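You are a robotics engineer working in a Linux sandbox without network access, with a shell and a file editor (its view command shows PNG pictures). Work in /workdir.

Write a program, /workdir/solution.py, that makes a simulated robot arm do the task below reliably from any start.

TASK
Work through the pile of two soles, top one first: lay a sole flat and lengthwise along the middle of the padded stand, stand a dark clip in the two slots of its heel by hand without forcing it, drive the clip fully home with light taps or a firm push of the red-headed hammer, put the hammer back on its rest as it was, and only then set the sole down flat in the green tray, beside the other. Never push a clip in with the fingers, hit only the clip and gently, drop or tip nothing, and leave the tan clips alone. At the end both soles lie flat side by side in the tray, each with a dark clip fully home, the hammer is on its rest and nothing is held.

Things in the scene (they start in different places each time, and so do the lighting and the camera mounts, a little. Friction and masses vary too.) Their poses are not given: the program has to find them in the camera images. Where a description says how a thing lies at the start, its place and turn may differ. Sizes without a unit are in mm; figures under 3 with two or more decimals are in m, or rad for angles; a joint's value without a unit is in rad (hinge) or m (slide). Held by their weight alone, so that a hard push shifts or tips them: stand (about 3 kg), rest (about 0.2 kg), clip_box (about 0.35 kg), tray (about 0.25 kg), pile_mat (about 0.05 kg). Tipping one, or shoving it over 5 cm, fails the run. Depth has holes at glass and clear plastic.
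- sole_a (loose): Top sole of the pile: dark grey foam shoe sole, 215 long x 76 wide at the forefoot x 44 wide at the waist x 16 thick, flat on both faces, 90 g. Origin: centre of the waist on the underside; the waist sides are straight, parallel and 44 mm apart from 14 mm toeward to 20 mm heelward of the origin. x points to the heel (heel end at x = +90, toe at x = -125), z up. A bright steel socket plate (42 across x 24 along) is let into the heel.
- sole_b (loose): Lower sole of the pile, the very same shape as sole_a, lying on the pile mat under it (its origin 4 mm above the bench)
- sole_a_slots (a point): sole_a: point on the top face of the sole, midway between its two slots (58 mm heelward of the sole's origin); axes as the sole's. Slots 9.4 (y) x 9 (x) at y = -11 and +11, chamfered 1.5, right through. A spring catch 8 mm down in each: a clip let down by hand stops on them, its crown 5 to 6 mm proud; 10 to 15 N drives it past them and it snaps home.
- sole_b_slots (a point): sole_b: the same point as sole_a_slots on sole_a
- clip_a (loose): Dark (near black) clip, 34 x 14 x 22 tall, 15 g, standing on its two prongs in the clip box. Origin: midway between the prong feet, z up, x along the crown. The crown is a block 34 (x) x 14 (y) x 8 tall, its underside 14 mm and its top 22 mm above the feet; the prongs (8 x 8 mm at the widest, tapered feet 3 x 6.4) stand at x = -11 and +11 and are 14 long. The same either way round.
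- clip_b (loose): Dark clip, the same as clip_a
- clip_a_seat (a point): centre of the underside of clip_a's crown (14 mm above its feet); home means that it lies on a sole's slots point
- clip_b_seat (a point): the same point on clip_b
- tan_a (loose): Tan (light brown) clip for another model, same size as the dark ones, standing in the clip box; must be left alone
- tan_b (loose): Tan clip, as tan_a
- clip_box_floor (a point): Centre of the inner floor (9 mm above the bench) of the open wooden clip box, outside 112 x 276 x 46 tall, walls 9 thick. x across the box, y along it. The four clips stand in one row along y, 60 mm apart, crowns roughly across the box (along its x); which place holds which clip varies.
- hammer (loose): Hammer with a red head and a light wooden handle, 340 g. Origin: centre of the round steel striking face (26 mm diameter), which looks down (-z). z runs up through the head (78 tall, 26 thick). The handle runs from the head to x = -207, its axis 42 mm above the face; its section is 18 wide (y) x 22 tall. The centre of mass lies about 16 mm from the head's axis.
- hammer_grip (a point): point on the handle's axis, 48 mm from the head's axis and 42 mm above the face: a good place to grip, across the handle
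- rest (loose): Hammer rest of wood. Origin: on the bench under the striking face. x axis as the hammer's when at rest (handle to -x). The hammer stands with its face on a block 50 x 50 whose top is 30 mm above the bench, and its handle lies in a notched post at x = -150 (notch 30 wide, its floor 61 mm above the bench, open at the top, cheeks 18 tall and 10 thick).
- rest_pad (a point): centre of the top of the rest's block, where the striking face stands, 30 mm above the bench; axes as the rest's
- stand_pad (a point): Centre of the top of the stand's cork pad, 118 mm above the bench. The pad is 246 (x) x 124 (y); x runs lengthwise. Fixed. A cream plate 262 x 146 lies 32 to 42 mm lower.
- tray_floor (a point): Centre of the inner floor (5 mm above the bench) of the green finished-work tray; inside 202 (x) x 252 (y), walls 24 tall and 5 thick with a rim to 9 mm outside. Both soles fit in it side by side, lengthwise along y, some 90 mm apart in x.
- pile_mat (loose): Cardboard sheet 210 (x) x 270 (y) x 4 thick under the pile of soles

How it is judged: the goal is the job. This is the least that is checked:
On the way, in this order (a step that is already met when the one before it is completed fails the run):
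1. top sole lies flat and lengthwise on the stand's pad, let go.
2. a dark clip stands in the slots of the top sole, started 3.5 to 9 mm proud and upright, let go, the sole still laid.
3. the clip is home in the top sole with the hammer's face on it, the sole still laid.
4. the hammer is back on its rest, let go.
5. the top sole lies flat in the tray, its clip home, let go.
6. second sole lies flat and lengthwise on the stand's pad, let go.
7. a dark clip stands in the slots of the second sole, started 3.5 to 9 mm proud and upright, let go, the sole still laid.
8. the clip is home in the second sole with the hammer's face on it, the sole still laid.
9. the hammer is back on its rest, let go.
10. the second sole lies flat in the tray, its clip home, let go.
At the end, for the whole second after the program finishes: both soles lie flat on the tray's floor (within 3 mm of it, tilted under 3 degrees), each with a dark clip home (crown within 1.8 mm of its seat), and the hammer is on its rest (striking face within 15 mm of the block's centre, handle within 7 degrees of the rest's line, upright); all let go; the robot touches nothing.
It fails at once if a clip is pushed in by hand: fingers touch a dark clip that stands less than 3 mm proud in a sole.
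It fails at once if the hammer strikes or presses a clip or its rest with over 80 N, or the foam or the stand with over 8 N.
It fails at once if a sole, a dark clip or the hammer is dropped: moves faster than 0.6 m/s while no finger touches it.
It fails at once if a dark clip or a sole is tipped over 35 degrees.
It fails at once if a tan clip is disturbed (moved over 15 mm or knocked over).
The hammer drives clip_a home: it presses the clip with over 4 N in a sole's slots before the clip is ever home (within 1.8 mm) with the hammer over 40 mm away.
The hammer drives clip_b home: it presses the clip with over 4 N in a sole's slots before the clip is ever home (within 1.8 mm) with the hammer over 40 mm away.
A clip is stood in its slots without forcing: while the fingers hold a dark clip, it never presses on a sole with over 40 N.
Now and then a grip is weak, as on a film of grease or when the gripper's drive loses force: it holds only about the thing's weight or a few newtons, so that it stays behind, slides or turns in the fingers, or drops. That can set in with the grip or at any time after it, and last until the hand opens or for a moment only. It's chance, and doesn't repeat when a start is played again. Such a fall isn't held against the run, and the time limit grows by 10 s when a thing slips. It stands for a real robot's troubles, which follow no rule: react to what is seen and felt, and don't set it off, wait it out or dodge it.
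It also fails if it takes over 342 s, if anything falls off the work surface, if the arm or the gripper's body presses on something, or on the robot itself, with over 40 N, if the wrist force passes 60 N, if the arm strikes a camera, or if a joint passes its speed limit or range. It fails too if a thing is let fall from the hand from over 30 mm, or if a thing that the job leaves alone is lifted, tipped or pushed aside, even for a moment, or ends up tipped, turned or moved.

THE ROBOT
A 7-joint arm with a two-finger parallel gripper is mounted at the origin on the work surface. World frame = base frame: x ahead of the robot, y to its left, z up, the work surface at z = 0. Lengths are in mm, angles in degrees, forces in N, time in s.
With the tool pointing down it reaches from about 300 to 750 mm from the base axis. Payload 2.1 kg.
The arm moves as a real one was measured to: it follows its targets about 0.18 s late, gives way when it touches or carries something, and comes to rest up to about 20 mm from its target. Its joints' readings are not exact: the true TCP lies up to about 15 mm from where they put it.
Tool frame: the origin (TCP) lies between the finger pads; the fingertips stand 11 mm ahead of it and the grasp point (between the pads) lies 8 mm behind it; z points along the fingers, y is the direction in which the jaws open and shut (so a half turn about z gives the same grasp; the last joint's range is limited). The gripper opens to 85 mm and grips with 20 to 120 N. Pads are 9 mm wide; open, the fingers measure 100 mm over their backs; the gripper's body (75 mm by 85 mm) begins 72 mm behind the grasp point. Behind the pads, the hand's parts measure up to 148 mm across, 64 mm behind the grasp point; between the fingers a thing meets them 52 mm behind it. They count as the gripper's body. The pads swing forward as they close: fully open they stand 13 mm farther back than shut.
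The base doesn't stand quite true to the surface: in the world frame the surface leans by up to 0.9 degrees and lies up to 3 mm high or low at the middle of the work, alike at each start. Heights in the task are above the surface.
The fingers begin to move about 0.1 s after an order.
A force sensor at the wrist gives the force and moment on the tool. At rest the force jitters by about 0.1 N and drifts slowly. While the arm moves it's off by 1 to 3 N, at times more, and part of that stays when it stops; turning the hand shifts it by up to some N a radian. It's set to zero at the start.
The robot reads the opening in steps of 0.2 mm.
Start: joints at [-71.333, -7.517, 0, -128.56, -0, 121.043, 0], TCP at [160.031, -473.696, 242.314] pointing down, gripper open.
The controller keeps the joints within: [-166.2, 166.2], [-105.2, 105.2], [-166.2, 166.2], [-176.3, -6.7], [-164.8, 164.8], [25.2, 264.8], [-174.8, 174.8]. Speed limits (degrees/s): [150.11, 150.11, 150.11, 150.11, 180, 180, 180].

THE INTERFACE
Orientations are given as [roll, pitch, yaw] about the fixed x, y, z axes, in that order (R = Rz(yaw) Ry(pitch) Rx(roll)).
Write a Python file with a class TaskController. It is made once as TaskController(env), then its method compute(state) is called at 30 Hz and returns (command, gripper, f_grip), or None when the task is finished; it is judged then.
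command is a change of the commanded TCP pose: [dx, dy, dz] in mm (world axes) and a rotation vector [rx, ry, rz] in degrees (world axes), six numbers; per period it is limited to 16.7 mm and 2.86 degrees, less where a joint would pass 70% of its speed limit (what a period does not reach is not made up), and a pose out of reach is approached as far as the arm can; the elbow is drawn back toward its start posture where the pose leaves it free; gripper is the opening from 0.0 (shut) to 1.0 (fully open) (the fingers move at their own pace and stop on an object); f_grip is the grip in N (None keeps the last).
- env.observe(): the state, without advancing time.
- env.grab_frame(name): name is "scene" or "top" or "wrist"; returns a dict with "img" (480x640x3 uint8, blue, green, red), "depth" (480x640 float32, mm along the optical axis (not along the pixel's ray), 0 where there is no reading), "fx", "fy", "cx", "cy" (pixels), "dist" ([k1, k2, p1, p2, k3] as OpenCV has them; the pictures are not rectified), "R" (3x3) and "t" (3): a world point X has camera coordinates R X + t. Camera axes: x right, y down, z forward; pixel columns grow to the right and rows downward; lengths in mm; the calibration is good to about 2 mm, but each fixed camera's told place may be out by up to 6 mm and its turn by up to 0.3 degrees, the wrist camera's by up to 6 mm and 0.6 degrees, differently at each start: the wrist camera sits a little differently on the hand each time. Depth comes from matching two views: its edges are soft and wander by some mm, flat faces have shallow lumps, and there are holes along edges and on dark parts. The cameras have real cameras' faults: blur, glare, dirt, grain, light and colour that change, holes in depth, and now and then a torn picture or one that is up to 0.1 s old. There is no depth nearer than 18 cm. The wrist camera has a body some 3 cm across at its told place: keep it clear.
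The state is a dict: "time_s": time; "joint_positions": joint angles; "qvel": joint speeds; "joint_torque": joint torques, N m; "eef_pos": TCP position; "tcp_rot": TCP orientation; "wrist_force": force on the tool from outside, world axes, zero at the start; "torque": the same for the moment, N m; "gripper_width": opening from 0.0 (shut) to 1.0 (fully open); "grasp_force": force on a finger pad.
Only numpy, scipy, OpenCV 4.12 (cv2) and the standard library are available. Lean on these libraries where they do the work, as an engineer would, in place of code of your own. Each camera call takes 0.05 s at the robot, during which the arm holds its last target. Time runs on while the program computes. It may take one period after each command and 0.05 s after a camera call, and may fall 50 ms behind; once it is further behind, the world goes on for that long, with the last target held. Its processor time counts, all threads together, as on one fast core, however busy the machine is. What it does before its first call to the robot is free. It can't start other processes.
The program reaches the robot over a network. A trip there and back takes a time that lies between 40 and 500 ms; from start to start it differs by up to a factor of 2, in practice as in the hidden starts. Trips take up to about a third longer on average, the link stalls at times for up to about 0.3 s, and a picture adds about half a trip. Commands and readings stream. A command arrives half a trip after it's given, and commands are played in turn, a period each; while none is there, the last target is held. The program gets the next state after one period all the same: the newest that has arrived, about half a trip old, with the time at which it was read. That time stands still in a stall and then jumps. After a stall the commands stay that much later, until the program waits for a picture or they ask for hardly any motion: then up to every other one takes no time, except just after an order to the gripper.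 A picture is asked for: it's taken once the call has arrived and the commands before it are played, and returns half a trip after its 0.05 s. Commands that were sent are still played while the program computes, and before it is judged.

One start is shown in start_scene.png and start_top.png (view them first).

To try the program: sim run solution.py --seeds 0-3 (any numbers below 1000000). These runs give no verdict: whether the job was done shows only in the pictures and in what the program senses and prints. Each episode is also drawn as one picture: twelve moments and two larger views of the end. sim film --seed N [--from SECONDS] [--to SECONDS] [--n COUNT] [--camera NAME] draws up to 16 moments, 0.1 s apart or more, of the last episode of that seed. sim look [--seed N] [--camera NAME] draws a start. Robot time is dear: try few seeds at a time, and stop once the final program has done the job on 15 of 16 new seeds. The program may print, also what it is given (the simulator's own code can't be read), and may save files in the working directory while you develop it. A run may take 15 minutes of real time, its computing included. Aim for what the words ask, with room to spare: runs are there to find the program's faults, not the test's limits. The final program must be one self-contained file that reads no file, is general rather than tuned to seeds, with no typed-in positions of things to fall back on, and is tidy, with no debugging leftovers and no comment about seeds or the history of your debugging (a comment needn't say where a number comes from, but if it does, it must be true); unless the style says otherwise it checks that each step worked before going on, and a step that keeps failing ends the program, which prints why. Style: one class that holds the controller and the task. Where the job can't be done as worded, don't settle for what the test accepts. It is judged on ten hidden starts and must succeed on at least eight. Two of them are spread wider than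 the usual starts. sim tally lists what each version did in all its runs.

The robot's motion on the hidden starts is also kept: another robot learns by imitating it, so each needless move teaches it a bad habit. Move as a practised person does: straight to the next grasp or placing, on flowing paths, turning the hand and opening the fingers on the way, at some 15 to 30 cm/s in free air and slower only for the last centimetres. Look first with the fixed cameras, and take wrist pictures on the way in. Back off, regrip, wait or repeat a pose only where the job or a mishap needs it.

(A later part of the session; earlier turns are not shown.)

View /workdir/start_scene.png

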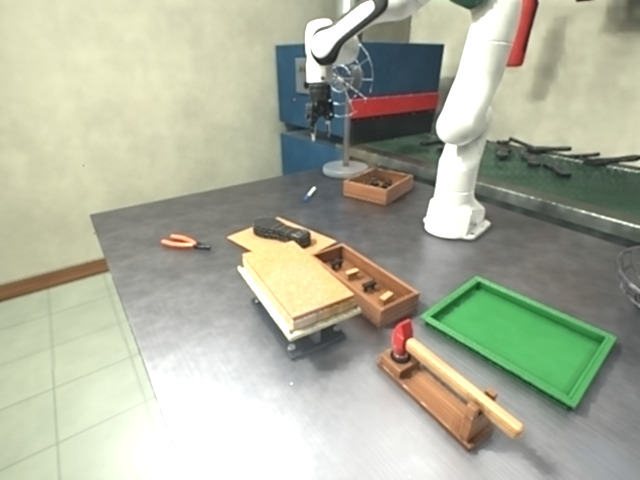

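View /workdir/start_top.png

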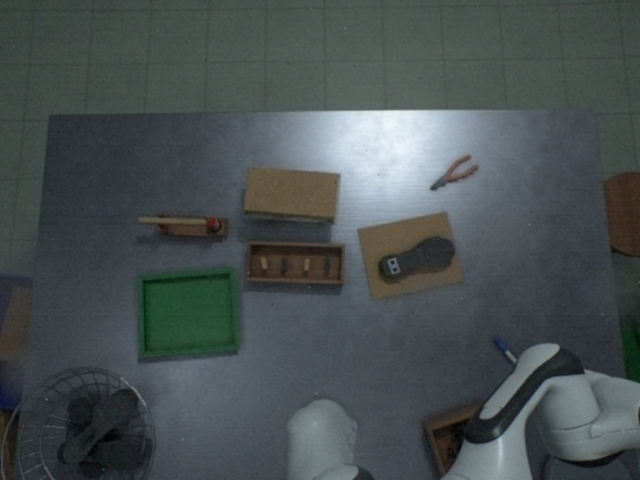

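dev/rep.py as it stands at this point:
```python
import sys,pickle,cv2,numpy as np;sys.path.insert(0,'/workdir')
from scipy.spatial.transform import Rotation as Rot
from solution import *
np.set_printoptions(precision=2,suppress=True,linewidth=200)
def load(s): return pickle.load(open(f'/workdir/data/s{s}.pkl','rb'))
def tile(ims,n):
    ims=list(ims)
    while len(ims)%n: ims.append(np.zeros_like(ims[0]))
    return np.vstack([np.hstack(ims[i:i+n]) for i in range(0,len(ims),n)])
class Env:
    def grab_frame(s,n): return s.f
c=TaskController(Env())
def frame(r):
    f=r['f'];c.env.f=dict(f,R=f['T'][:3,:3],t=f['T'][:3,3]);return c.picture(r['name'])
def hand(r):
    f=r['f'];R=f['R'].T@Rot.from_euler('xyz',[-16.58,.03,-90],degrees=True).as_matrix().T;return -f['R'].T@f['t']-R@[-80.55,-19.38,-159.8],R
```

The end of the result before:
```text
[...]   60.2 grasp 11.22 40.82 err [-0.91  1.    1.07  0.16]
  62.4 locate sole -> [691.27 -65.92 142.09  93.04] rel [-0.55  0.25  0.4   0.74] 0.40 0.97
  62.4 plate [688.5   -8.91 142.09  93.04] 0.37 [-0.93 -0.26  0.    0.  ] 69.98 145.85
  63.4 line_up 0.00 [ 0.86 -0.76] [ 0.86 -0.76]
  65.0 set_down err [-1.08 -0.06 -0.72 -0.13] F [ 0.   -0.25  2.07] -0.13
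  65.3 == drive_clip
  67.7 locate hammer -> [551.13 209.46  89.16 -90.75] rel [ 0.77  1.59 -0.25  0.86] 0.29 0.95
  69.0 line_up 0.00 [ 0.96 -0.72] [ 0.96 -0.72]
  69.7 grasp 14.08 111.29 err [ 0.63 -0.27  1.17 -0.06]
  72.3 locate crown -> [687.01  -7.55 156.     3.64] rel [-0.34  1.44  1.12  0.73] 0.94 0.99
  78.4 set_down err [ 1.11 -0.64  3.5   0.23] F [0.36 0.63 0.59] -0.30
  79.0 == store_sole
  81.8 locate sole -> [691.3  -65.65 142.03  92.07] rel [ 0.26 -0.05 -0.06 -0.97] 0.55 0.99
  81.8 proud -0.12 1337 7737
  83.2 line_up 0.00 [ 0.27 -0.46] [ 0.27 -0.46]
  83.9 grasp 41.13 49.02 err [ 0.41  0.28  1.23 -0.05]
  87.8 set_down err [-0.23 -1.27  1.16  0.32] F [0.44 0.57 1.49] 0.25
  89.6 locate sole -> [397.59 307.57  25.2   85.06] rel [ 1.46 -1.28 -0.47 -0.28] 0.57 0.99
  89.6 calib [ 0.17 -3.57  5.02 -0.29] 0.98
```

```bash
cd /workdir/dev; python3 show.py 5
```

View /workdir/m2.png

View /workdir/m.png

View /workdir/pics/film_31_1.png

```text
   0.0 == lay_sole
   5.5 locate sole -> [391.22 412.04  40.22  94.83] rel [ 1.11 -6.29  4.22 -1.38] 0.52 0.99
   8.8 line_up 1.98 [33.77 -7.63] [20.14  2.94]
   8.8 guard stop [0.   0.   6.78 0.  ]
   8.8 == lay_sole
  10.6 locate sole -> [395.24 427.74  40.99  95.69] rel [15.3  -5.32  0.76  0.86] 0.47 0.99
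  13.9 line_up 2.00 [ 19.27 -10.09] [13.69  1.81]
  13.9 guard stop [0.   0.   5.63 0.  ]
  13.9 == lay_sole
  15.7 locate sole -> [408.23 433.89  41.47  96.36] rel [  4.84 -13.54   0.48   0.68] 0.50 0.99
  19.0 line_up 2.01 [18.09 -9.69] [16.72 -1.97]
  19.6 grasp 41.35 36.43 err [  0.95 -16.28   0.66  -0.01]
  19.6 == lay_sole
  21.3 locate sole -> None rel None
  22.2 locate sole -> None rel None
  22.2 calib [ 1.98 -5.89  1.84  0.28] 0.99
```

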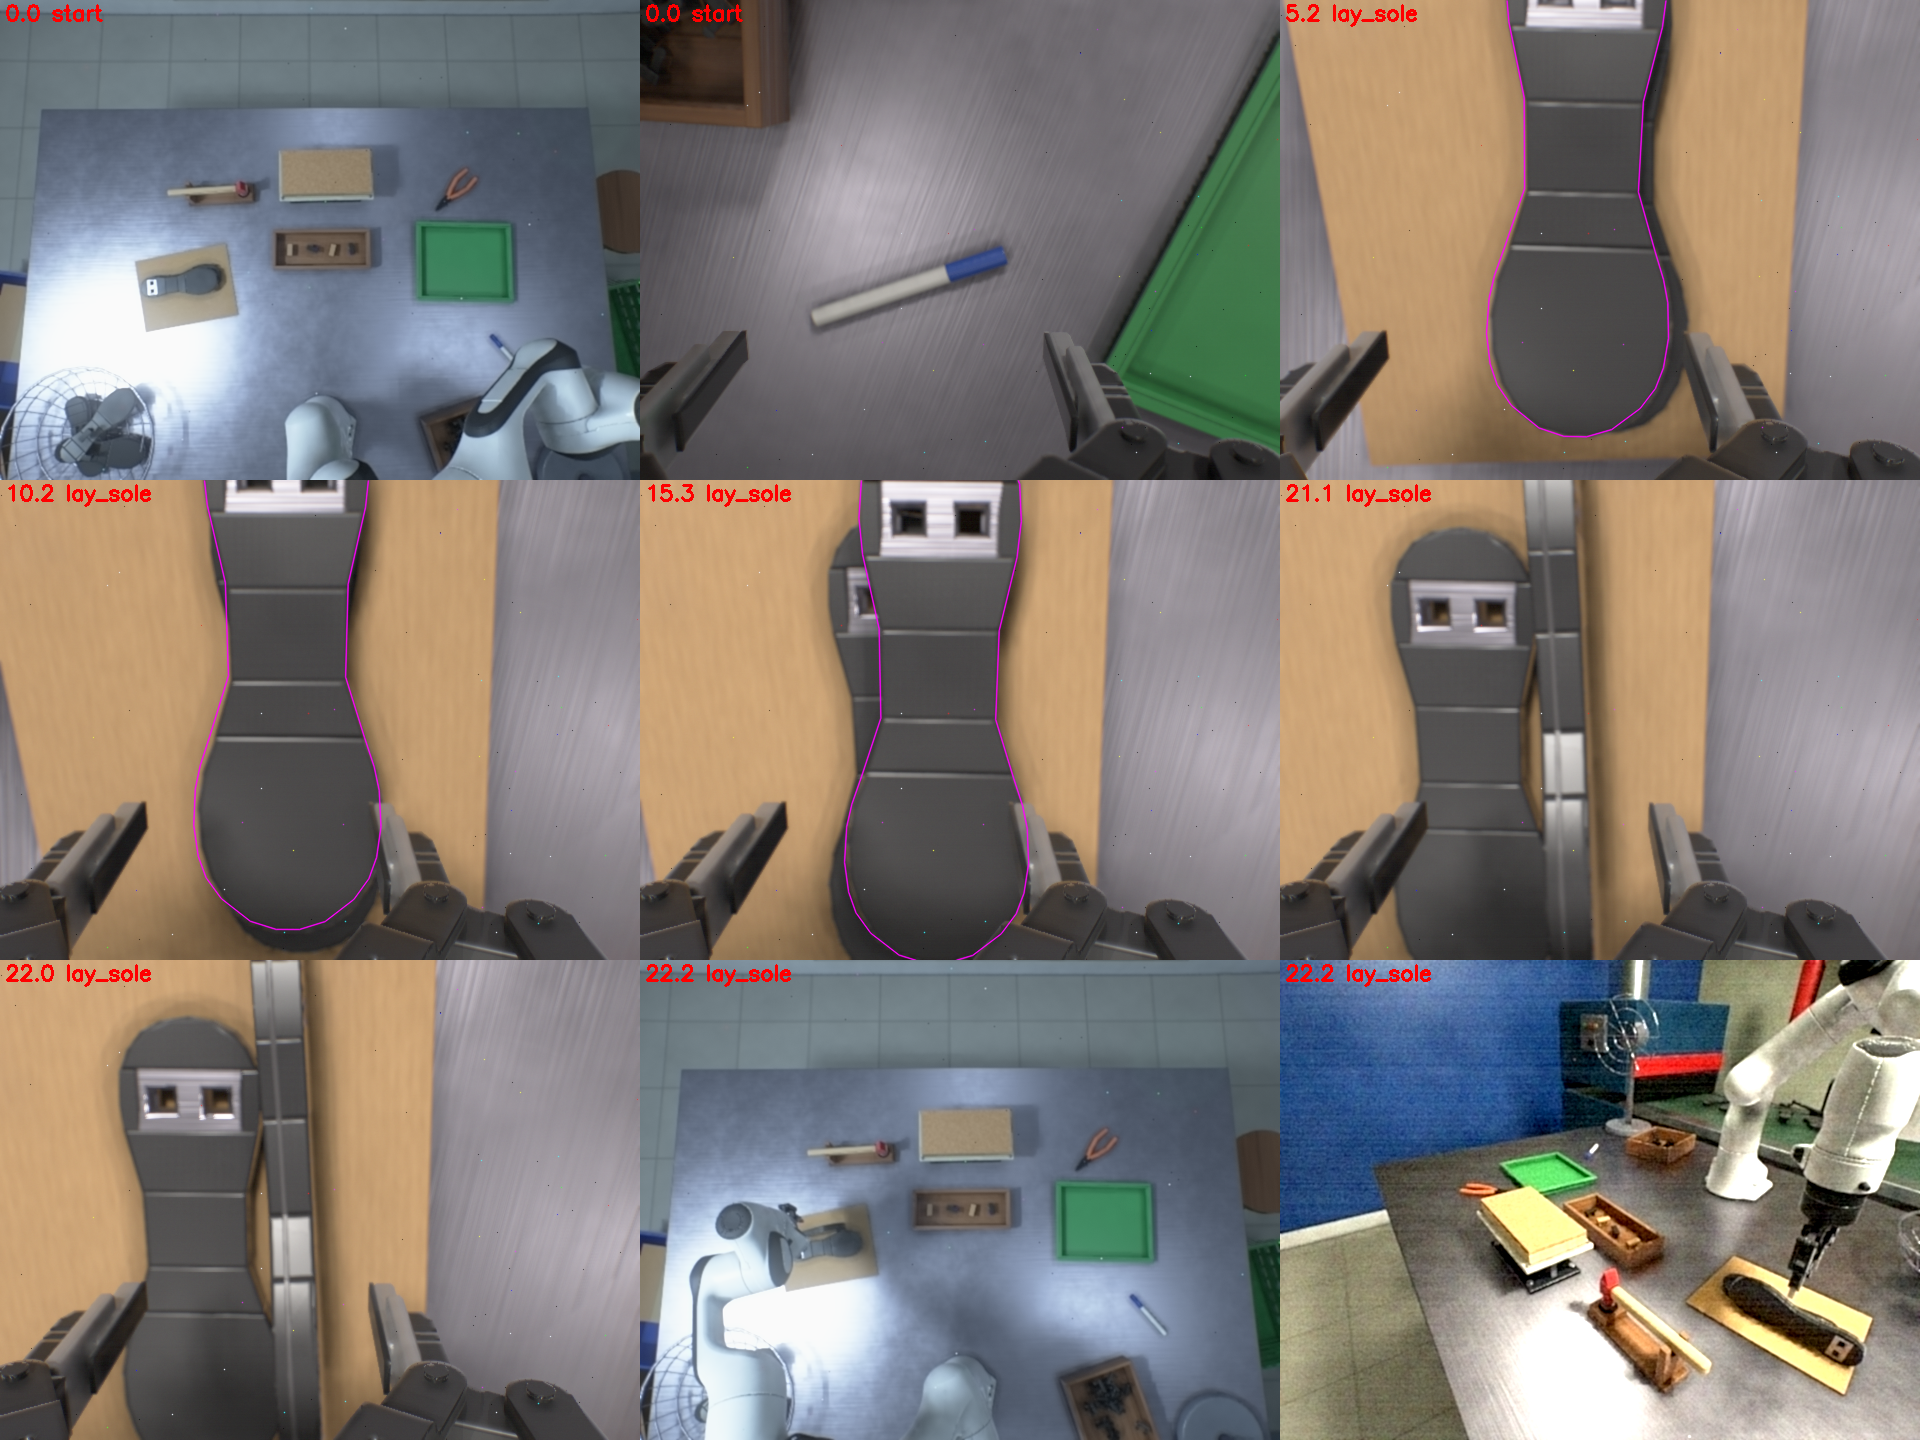

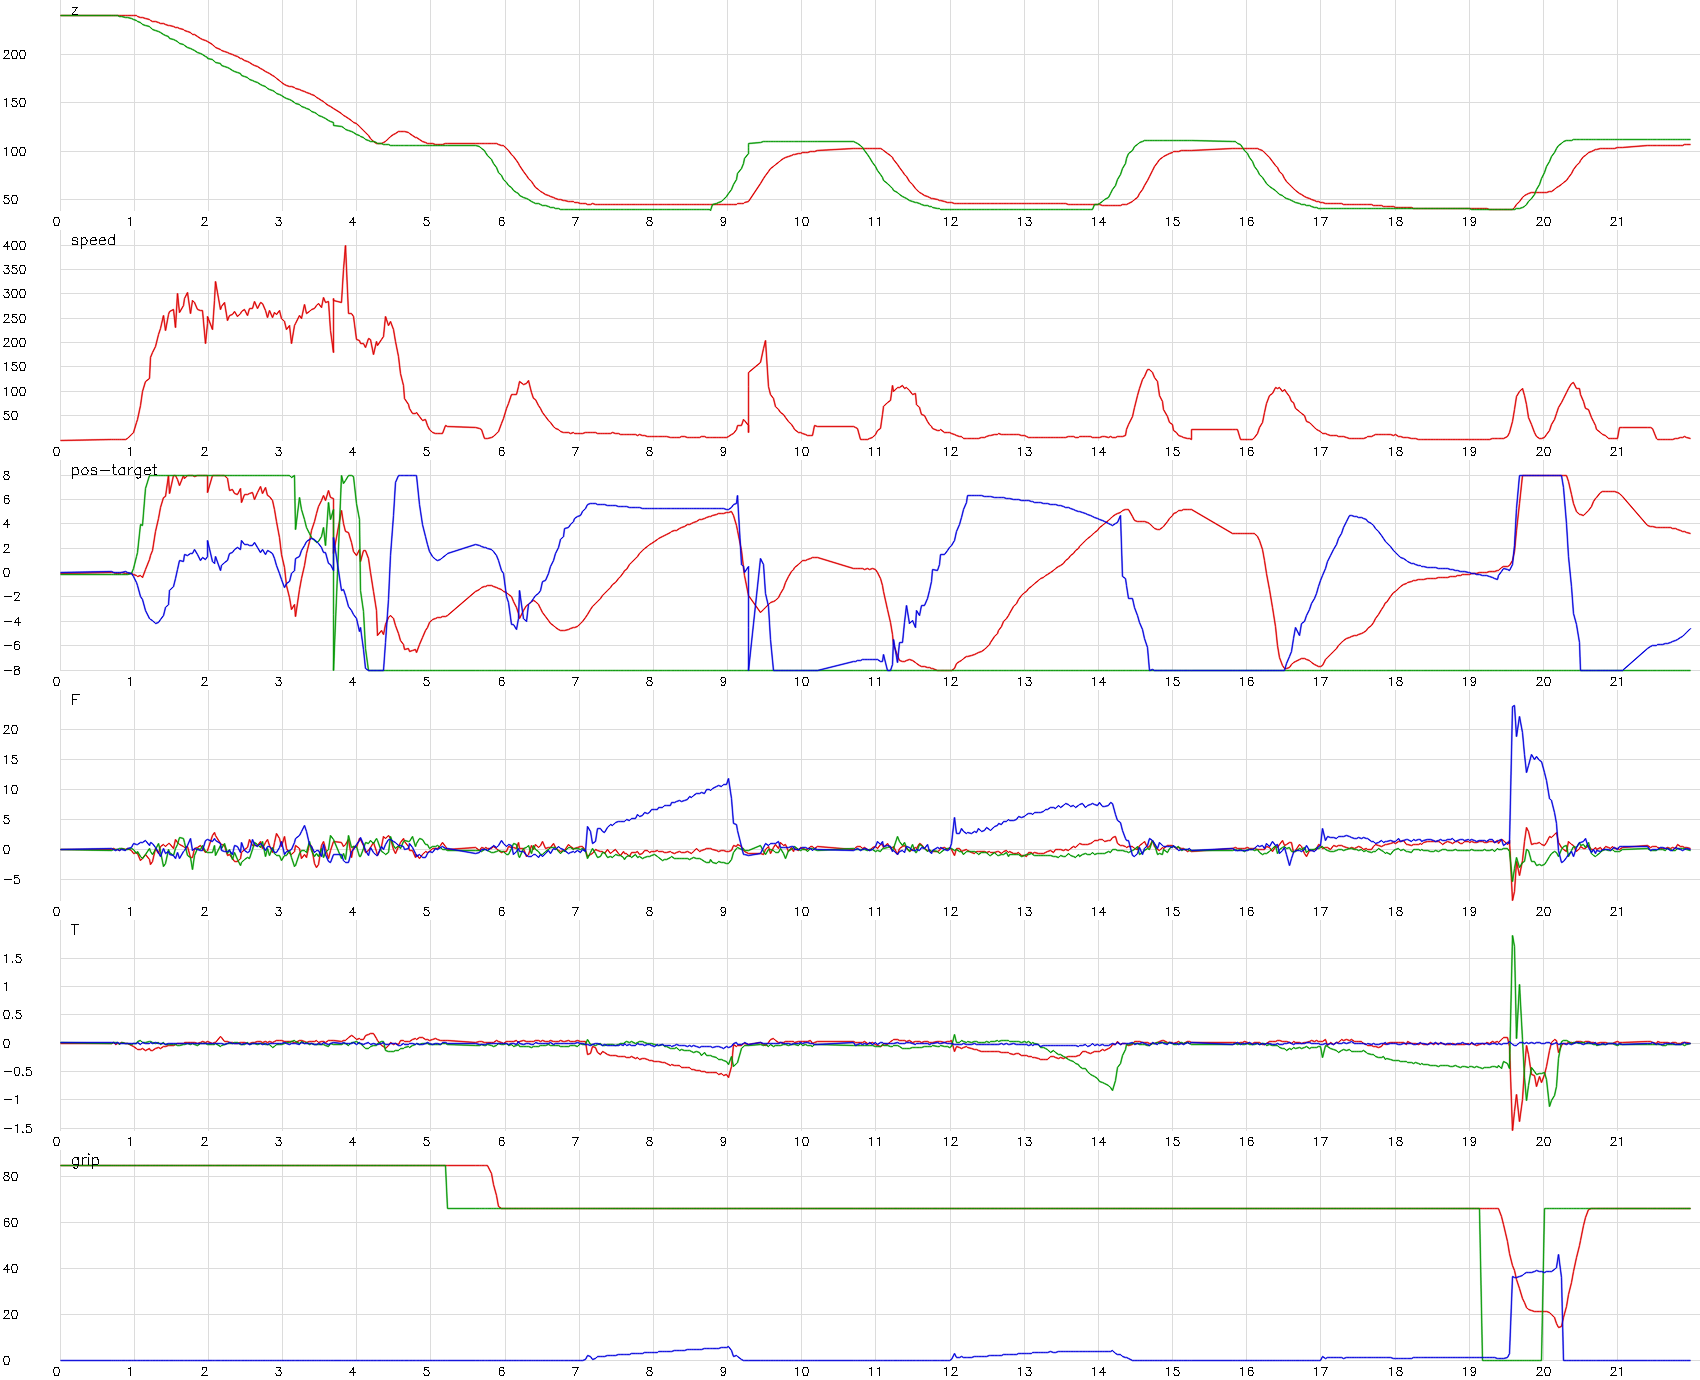

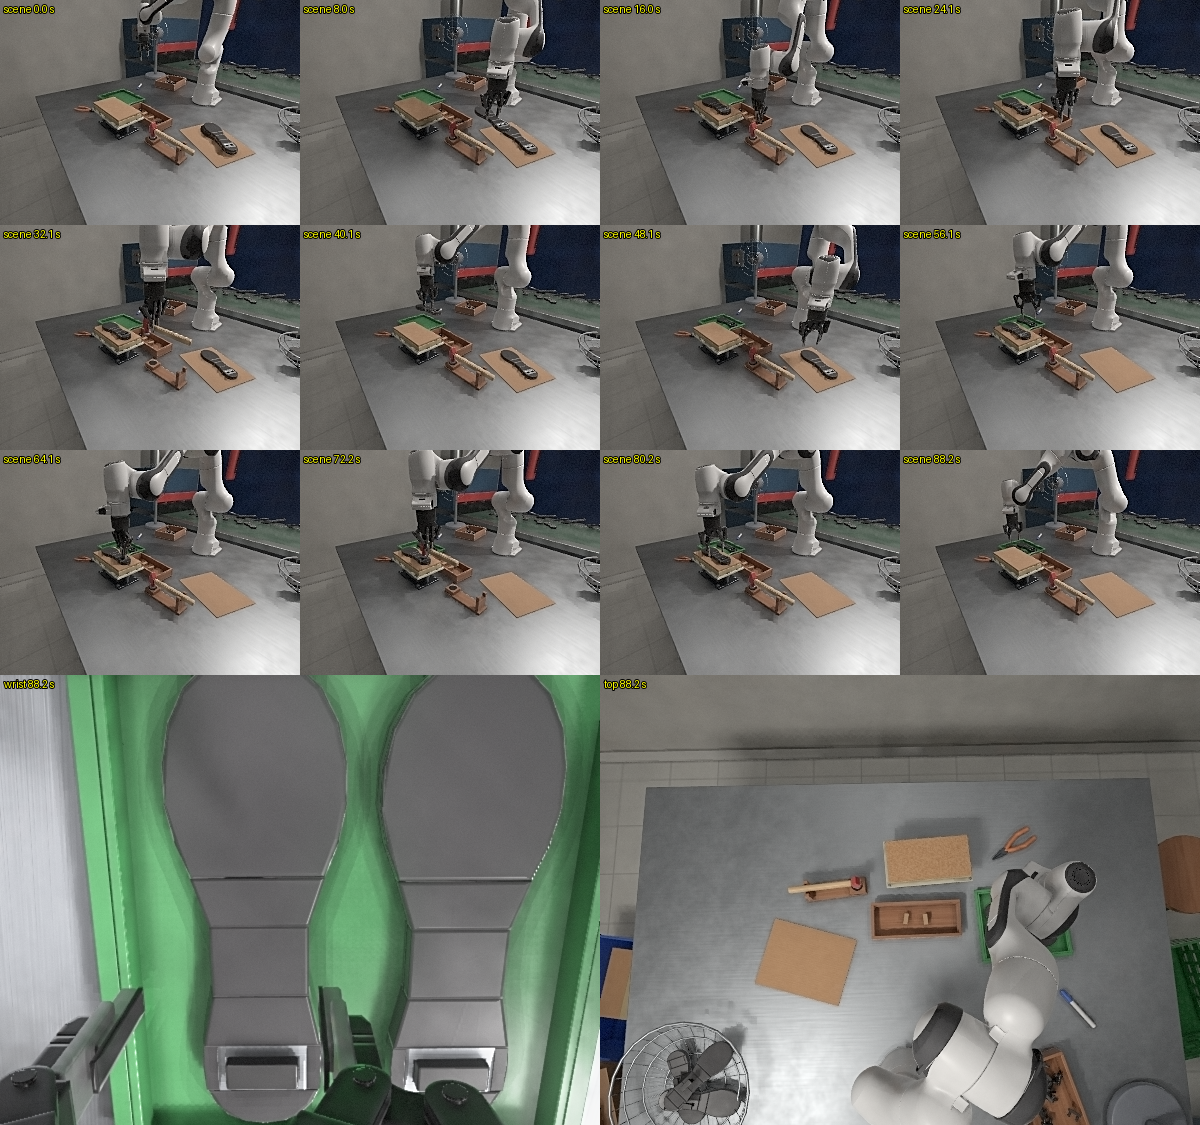

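```bash
cd /workdir/dev; python3 - <<'E'
from rep import *
for s in (5,1):
  d=load(s)
  for l in d['log'][:150:6]: print(l[0]['time_s'],l[0]['joint_positions'],l[0]['qvel'].round(0),l[0]['eef_pos'].round(0),l[1].round(0))
E
```

```text
0.0 [ -71.33   -7.52    0.   -128.69    0.    121.04   -0.  ] [-0. -0.  0. -0.  0. -0. -0.] [ 160. -473.  241.] [ 160. -473.  241.  -71.]
0.8333 [ -71.33   -7.52    0.   -128.69    0.    121.05    0.  ] [ 0. -0. -0. -0.  0. -0.  0.] [ 160. -473.  241.] [ 163. -462.  240.  -71.]
1.0417 [ -71.31   -7.7     0.04 -129.03    0.    121.04    0.01] [ 1. -4.  1. -7. -0. -0.  1.] [ 160. -471.  240.] [ 171. -428.  234.  -72.]
1.25 [ -70.58  -10.51    0.85 -132.79    0.16  121.67    1.72] [  7. -23.   7. -28.   4.   5.  14.] [ 165. -448.  235.] [ 184. -378.  227.  -73.]
1.4667 [ -68.69  -17.22    2.91 -140.32    1.18  122.79    5.65] [ 11. -37.  12. -39.   5.   5.  22.] [ 181. -399.  231.] [ 198. -327.  219.  -73.]
1.6583 [ -66.32  -24.5     5.31 -147.6     2.58  123.27    9.95] [ 14. -38.  13. -36.  10.  -0.  23.] [ 195. -349.  226.] [ 211. -275.  211.  -74.]
1.8583 [ -62.97  -31.75    7.98 -154.42    4.85  123.27   14.79] [ 19. -35.  14. -32.  13.   0.  26.] [ 208. -297.  219.] [ 224. -223.  203.  -75.]
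2.05 [ -58.74  -38.13   10.85 -160.08    7.69  123.21   20.04] [ 24. -32.  17. -27.  17.  -3.  29.] [ 222. -249.  210.] [ 238. -171.  195.  -76.]
2.2583 [ -53.52  -44.43   14.49 -164.65   11.42  121.4    26.1 ] [ 24. -28.  18. -17.  19. -10.  28.] [ 234. -196.  202.] [ 251. -120.  187.  -76.]
2.45 [ -48.47  -49.2    18.57 -167.58   15.85  119.63   31.94] [ 30. -22.  25. -13.  26.  -8.  34.] [ 246. -149.  196.] [264. -68. 179. -77.]
2.6583 [ -41.88  -52.94   24.29 -169.71   21.5   118.44   39.62] [ 32. -13.  29.  -7.  28.  -4.  38.] [260. -96. 187.] [278. -16. 171. -78.]
2.8583 [ -35.7   -54.36   30.35 -170.34   27.12  118.22   47.36] [29. -1. 31. -0. 28. -0. 38.] [273. -45. 179.] [291.  35. 163. -79.]
3.0583 [ -30.7   -54.38   36.72 -170.09   32.65  118.22   54.6 ] [20.  0. 33.  4. 26.  0. 35.] [279.   4. 168.] [304.  87. 155. -79.]
3.2583 [ -27.96  -52.63   43.79 -167.73   37.29  119.68   61.4 ] [ 7. 21. 36. 20. 17. 13. 35.] [293.  49. 163.] [318. 139. 147. -80.]
3.4583 [ -26.9   -46.61   50.24 -163.1    39.    122.9    69.09] [ 5. 37. 29. 25.  0. 20. 42.] [312.  98. 156.] [331. 191. 139. -81.]
3.65 [ -26.12  -39.09   55.63 -158.36   38.94  127.19   77.36] [ 1. 41. 29. 25. -4. 24. 44.] [326. 152. 146.] [345. 242. 131. -82.]
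3.85 [ -26.53  -30.6    61.61 -153.18   35.34  131.95   87.35] [-10.  44.  35.  28. -31.  23.  56.] [337. 207. 136.] [358. 294. 123. -82.]
4.05 [ -31.43  -21.89   70.   -147.54   26.73  135.47   98.69] [-48.  47.  60.  31. -65.  15.  69.] [348. 249. 125.] [371. 345. 115. -83.]
4.2667 [ -48.3   -11.89   88.77 -141.92   15.34  138.17  110.73] [-96.  30.  98.  20.  -5.   6.  14.] [357. 287. 108.] [381. 385. 109. -84.]
4.4583 [ -63.72  -11.28  104.65 -136.9    20.37  137.98  110.07] [-48. -17.  54.  30.  41. -11. -11.] [370. 328. 115.] [386. 401. 106. -84.]
4.65 [ -67.43  -16.33  109.91 -132.06   24.94  135.45  109.39] [ -1. -33.   9.  19.   6. -12.  -0.] [376. 357. 120.] [386. 402. 106. -84.]
4.85 [ -67.45  -22.21  111.09 -129.65   26.97  134.1   109.13] [  0. -21.   2.   5.  12.  -1.  -5.] [380. 364. 112.] [386. 402. 106. -84.]
5.0583 [ -67.36  -24.38  111.11 -129.19   28.9   134.05  107.95] [ 0. -3. -1.  1.  7. -1. -5.] [382. 365. 107.] [386. 402. 106. -84.]
5.6083 [ -67.36  -26.02  110.47 -128.13   32.16  132.69  105.55] [ 0. -3. -0.  1.  1. -1. -1.] [384. 369. 108.] [386. 402. 105. -84.]
5.8167 [ -67.36  -26.31  110.47 -128.03   32.33  132.64  105.49] [-0. -1. -0.  0.  3. -0. -1.] [385. 369. 108.] [390. 403.  91. -85.]
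0.0 [ -71.33   -7.52    0.   -128.69    0.    121.04   -0.  ] [-0. -0.  0.  0.  0.  0.  0.] [ 160. -473.  241.] [ 160. -473.  241.  -71.]
0.9417 [ -71.33   -7.52   -0.   -128.69   -0.    121.04   -0.  ] [-0. -0. -0.  0. -0. -0. -0.] [ 160. -473.  241.] [ 162. -462.  239.  -69.]
1.15 [ -71.27   -7.64   -0.   -128.93   -0.    121.04   -0.2 ] [ 2. -4. -0. -6. -0.  0. -6.] [ 160. -471.  240.] [ 169. -428.  234.  -64.]
1.3583 [ -70.17  -10.24    0.21 -132.49   -0.    121.63   -2.89] [  9. -22.   3. -28.  -0.   5. -19.] [ 164. -450.  235.] [ 179. -377.  225.  -55.]
1.5583 [ -67.9   -16.1     0.91 -139.26    0.18  122.69   -7.02] [ 15. -36.   4. -39.   2.   6. -25.] [ 173. -409.  230.] [ 189. -325.  216.  -47.]
1.7583 [ -64.59  -23.78    1.87 -147.19    0.7   123.46  -11.56] [ 19. -39.   5. -38.   3.   1. -21.] [ 184. -358.  225.] [ 199. -273.  207.  -38.]
1.95 [ -60.6   -31.05    2.89 -154.2     1.53  123.48  -15.42] [ 23. -37.   6. -35.   5.  -0. -18.] [ 194. -308.  218.] [ 210. -220.  199.  -29.]
2.1583 [ -55.1   -38.65    4.36 -161.12    2.92  123.47  -18.71] [ 29. -36.   9. -31.   8.  -1. -13.] [ 207. -255.  208.] [ 220. -168.  190.  -21.]
2.35 [ -48.98  -45.41    6.32 -166.42    4.96  121.94  -20.81] [ 35. -35.  12. -24.  13. -14.  -9.] [ 216. -204.  199.] [ 230. -116.  181.  -12.]
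2.5417 [ -41.8   -51.68    8.98 -170.49    7.8   119.6   -21.98] [ 40. -30.  16. -19.  17.  -9.  -4.] [ 225. -152.  192.] [240. -64. 172.  -3.]
2.75 [ -33.29  -56.79   13.29 -173.87   12.49  118.24  -22.72] [ 36. -19.  32. -12.  38.  -5. -10.] [237. -96. 183.] [251. -11. 163.   5.]
2.95 [ -28.75  -59.55   22.87 -175.16   22.54  117.07  -26.69] [ 21.  -7.  45.  -2.  38.  -1. -14.] [247. -42. 174.] [261.  41. 154.  14.]
3.1417 [ -22.87  -59.75   29.38 -175.21   27.98  117.17  -27.36] [37.  2. 29. -0. 24.  5. -0.] [252.   2. 165.] [271.  93. 146.  23.]
3.35 [ -15.83  -57.05   35.28 -174.46   32.37  120.77  -27.37] [27. 28. 28. 11. 17. 23. -1.] [262.  50. 156.] [282. 145. 137.  31.]
3.5333 [ -12.52  -50.04   40.24 -170.86   34.4   124.74  -28.01] [10. 45. 27. 26.  6. 21. -5.] [274.  95. 148.] [292. 198. 128.  40.]
3.725 [ -11.23  -40.88   45.32 -165.51   34.67  129.23  -28.86] [ 5. 49. 25. 28.  0. 26. -4.] [287. 147. 140.] [302. 250. 119.  49.]
3.9583 [  -9.99  -29.09   50.23 -159.12   30.99  135.52  -29.14] [  3.  52.  17.  28. -34.  26.   0.] [299. 213. 127.] [312. 297. 111.  57.]
4.1417 [  -9.9   -19.3    53.14 -153.76   22.22  139.46  -28.35] [ -0.  55.  14.  29. -58.  18.  17.] [307. 257. 118.] [317. 323. 107.  61.]
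4.35 [  -9.6    -8.76   54.77 -148.2    10.19  142.08  -22.71] [  5.  42.  -0.  22. -47.   7.  26.] [315. 300. 109.] [318. 328. 106.  62.]
4.95 [  -2.61   -2.45   48.63 -145.01    4.65  143.24  -19.56] [ 2. -0. -2.  0. -0.  0.  0.] [316. 329. 105.] [318. 327. 105.  62.]
5.1417 [  -2.41   -2.45   48.39 -145.01    4.59  143.25  -19.53] [ 4.  0. -4.  0. -2.  0.  1.] [317. 329. 105.] [326. 322.  89.  61.]
5.3417 [  -0.5    -2.     45.97 -145.01    2.56  143.77  -18.09] [ 12.   9. -17.  -0. -20.   9.  15.] [322. 325. 104.] [329. 320.  66.  60.]
5.525 [   1.83    1.38   42.33 -145.01   -2.34  146.49  -14.62] [ 15.  26. -22.  -0. -30.  20.  21.] [331. 322.  88.] [329. 320.  52.  60.]
5.7417 [   5.32    6.47   37.6  -145.01   -7.52  150.24  -11.15] [ 16.  17. -20.  -0. -16.  13.  10.] [333. 321.  61.] [329. 320.  45.  60.]
5.9417 [   8.49    8.59   34.05 -145.01   -9.35  151.92   -9.89] [ 15.   5. -16.   0.  -4.   5.   4.] [332. 321.  48.] [329. 320.  41.  60.]
```

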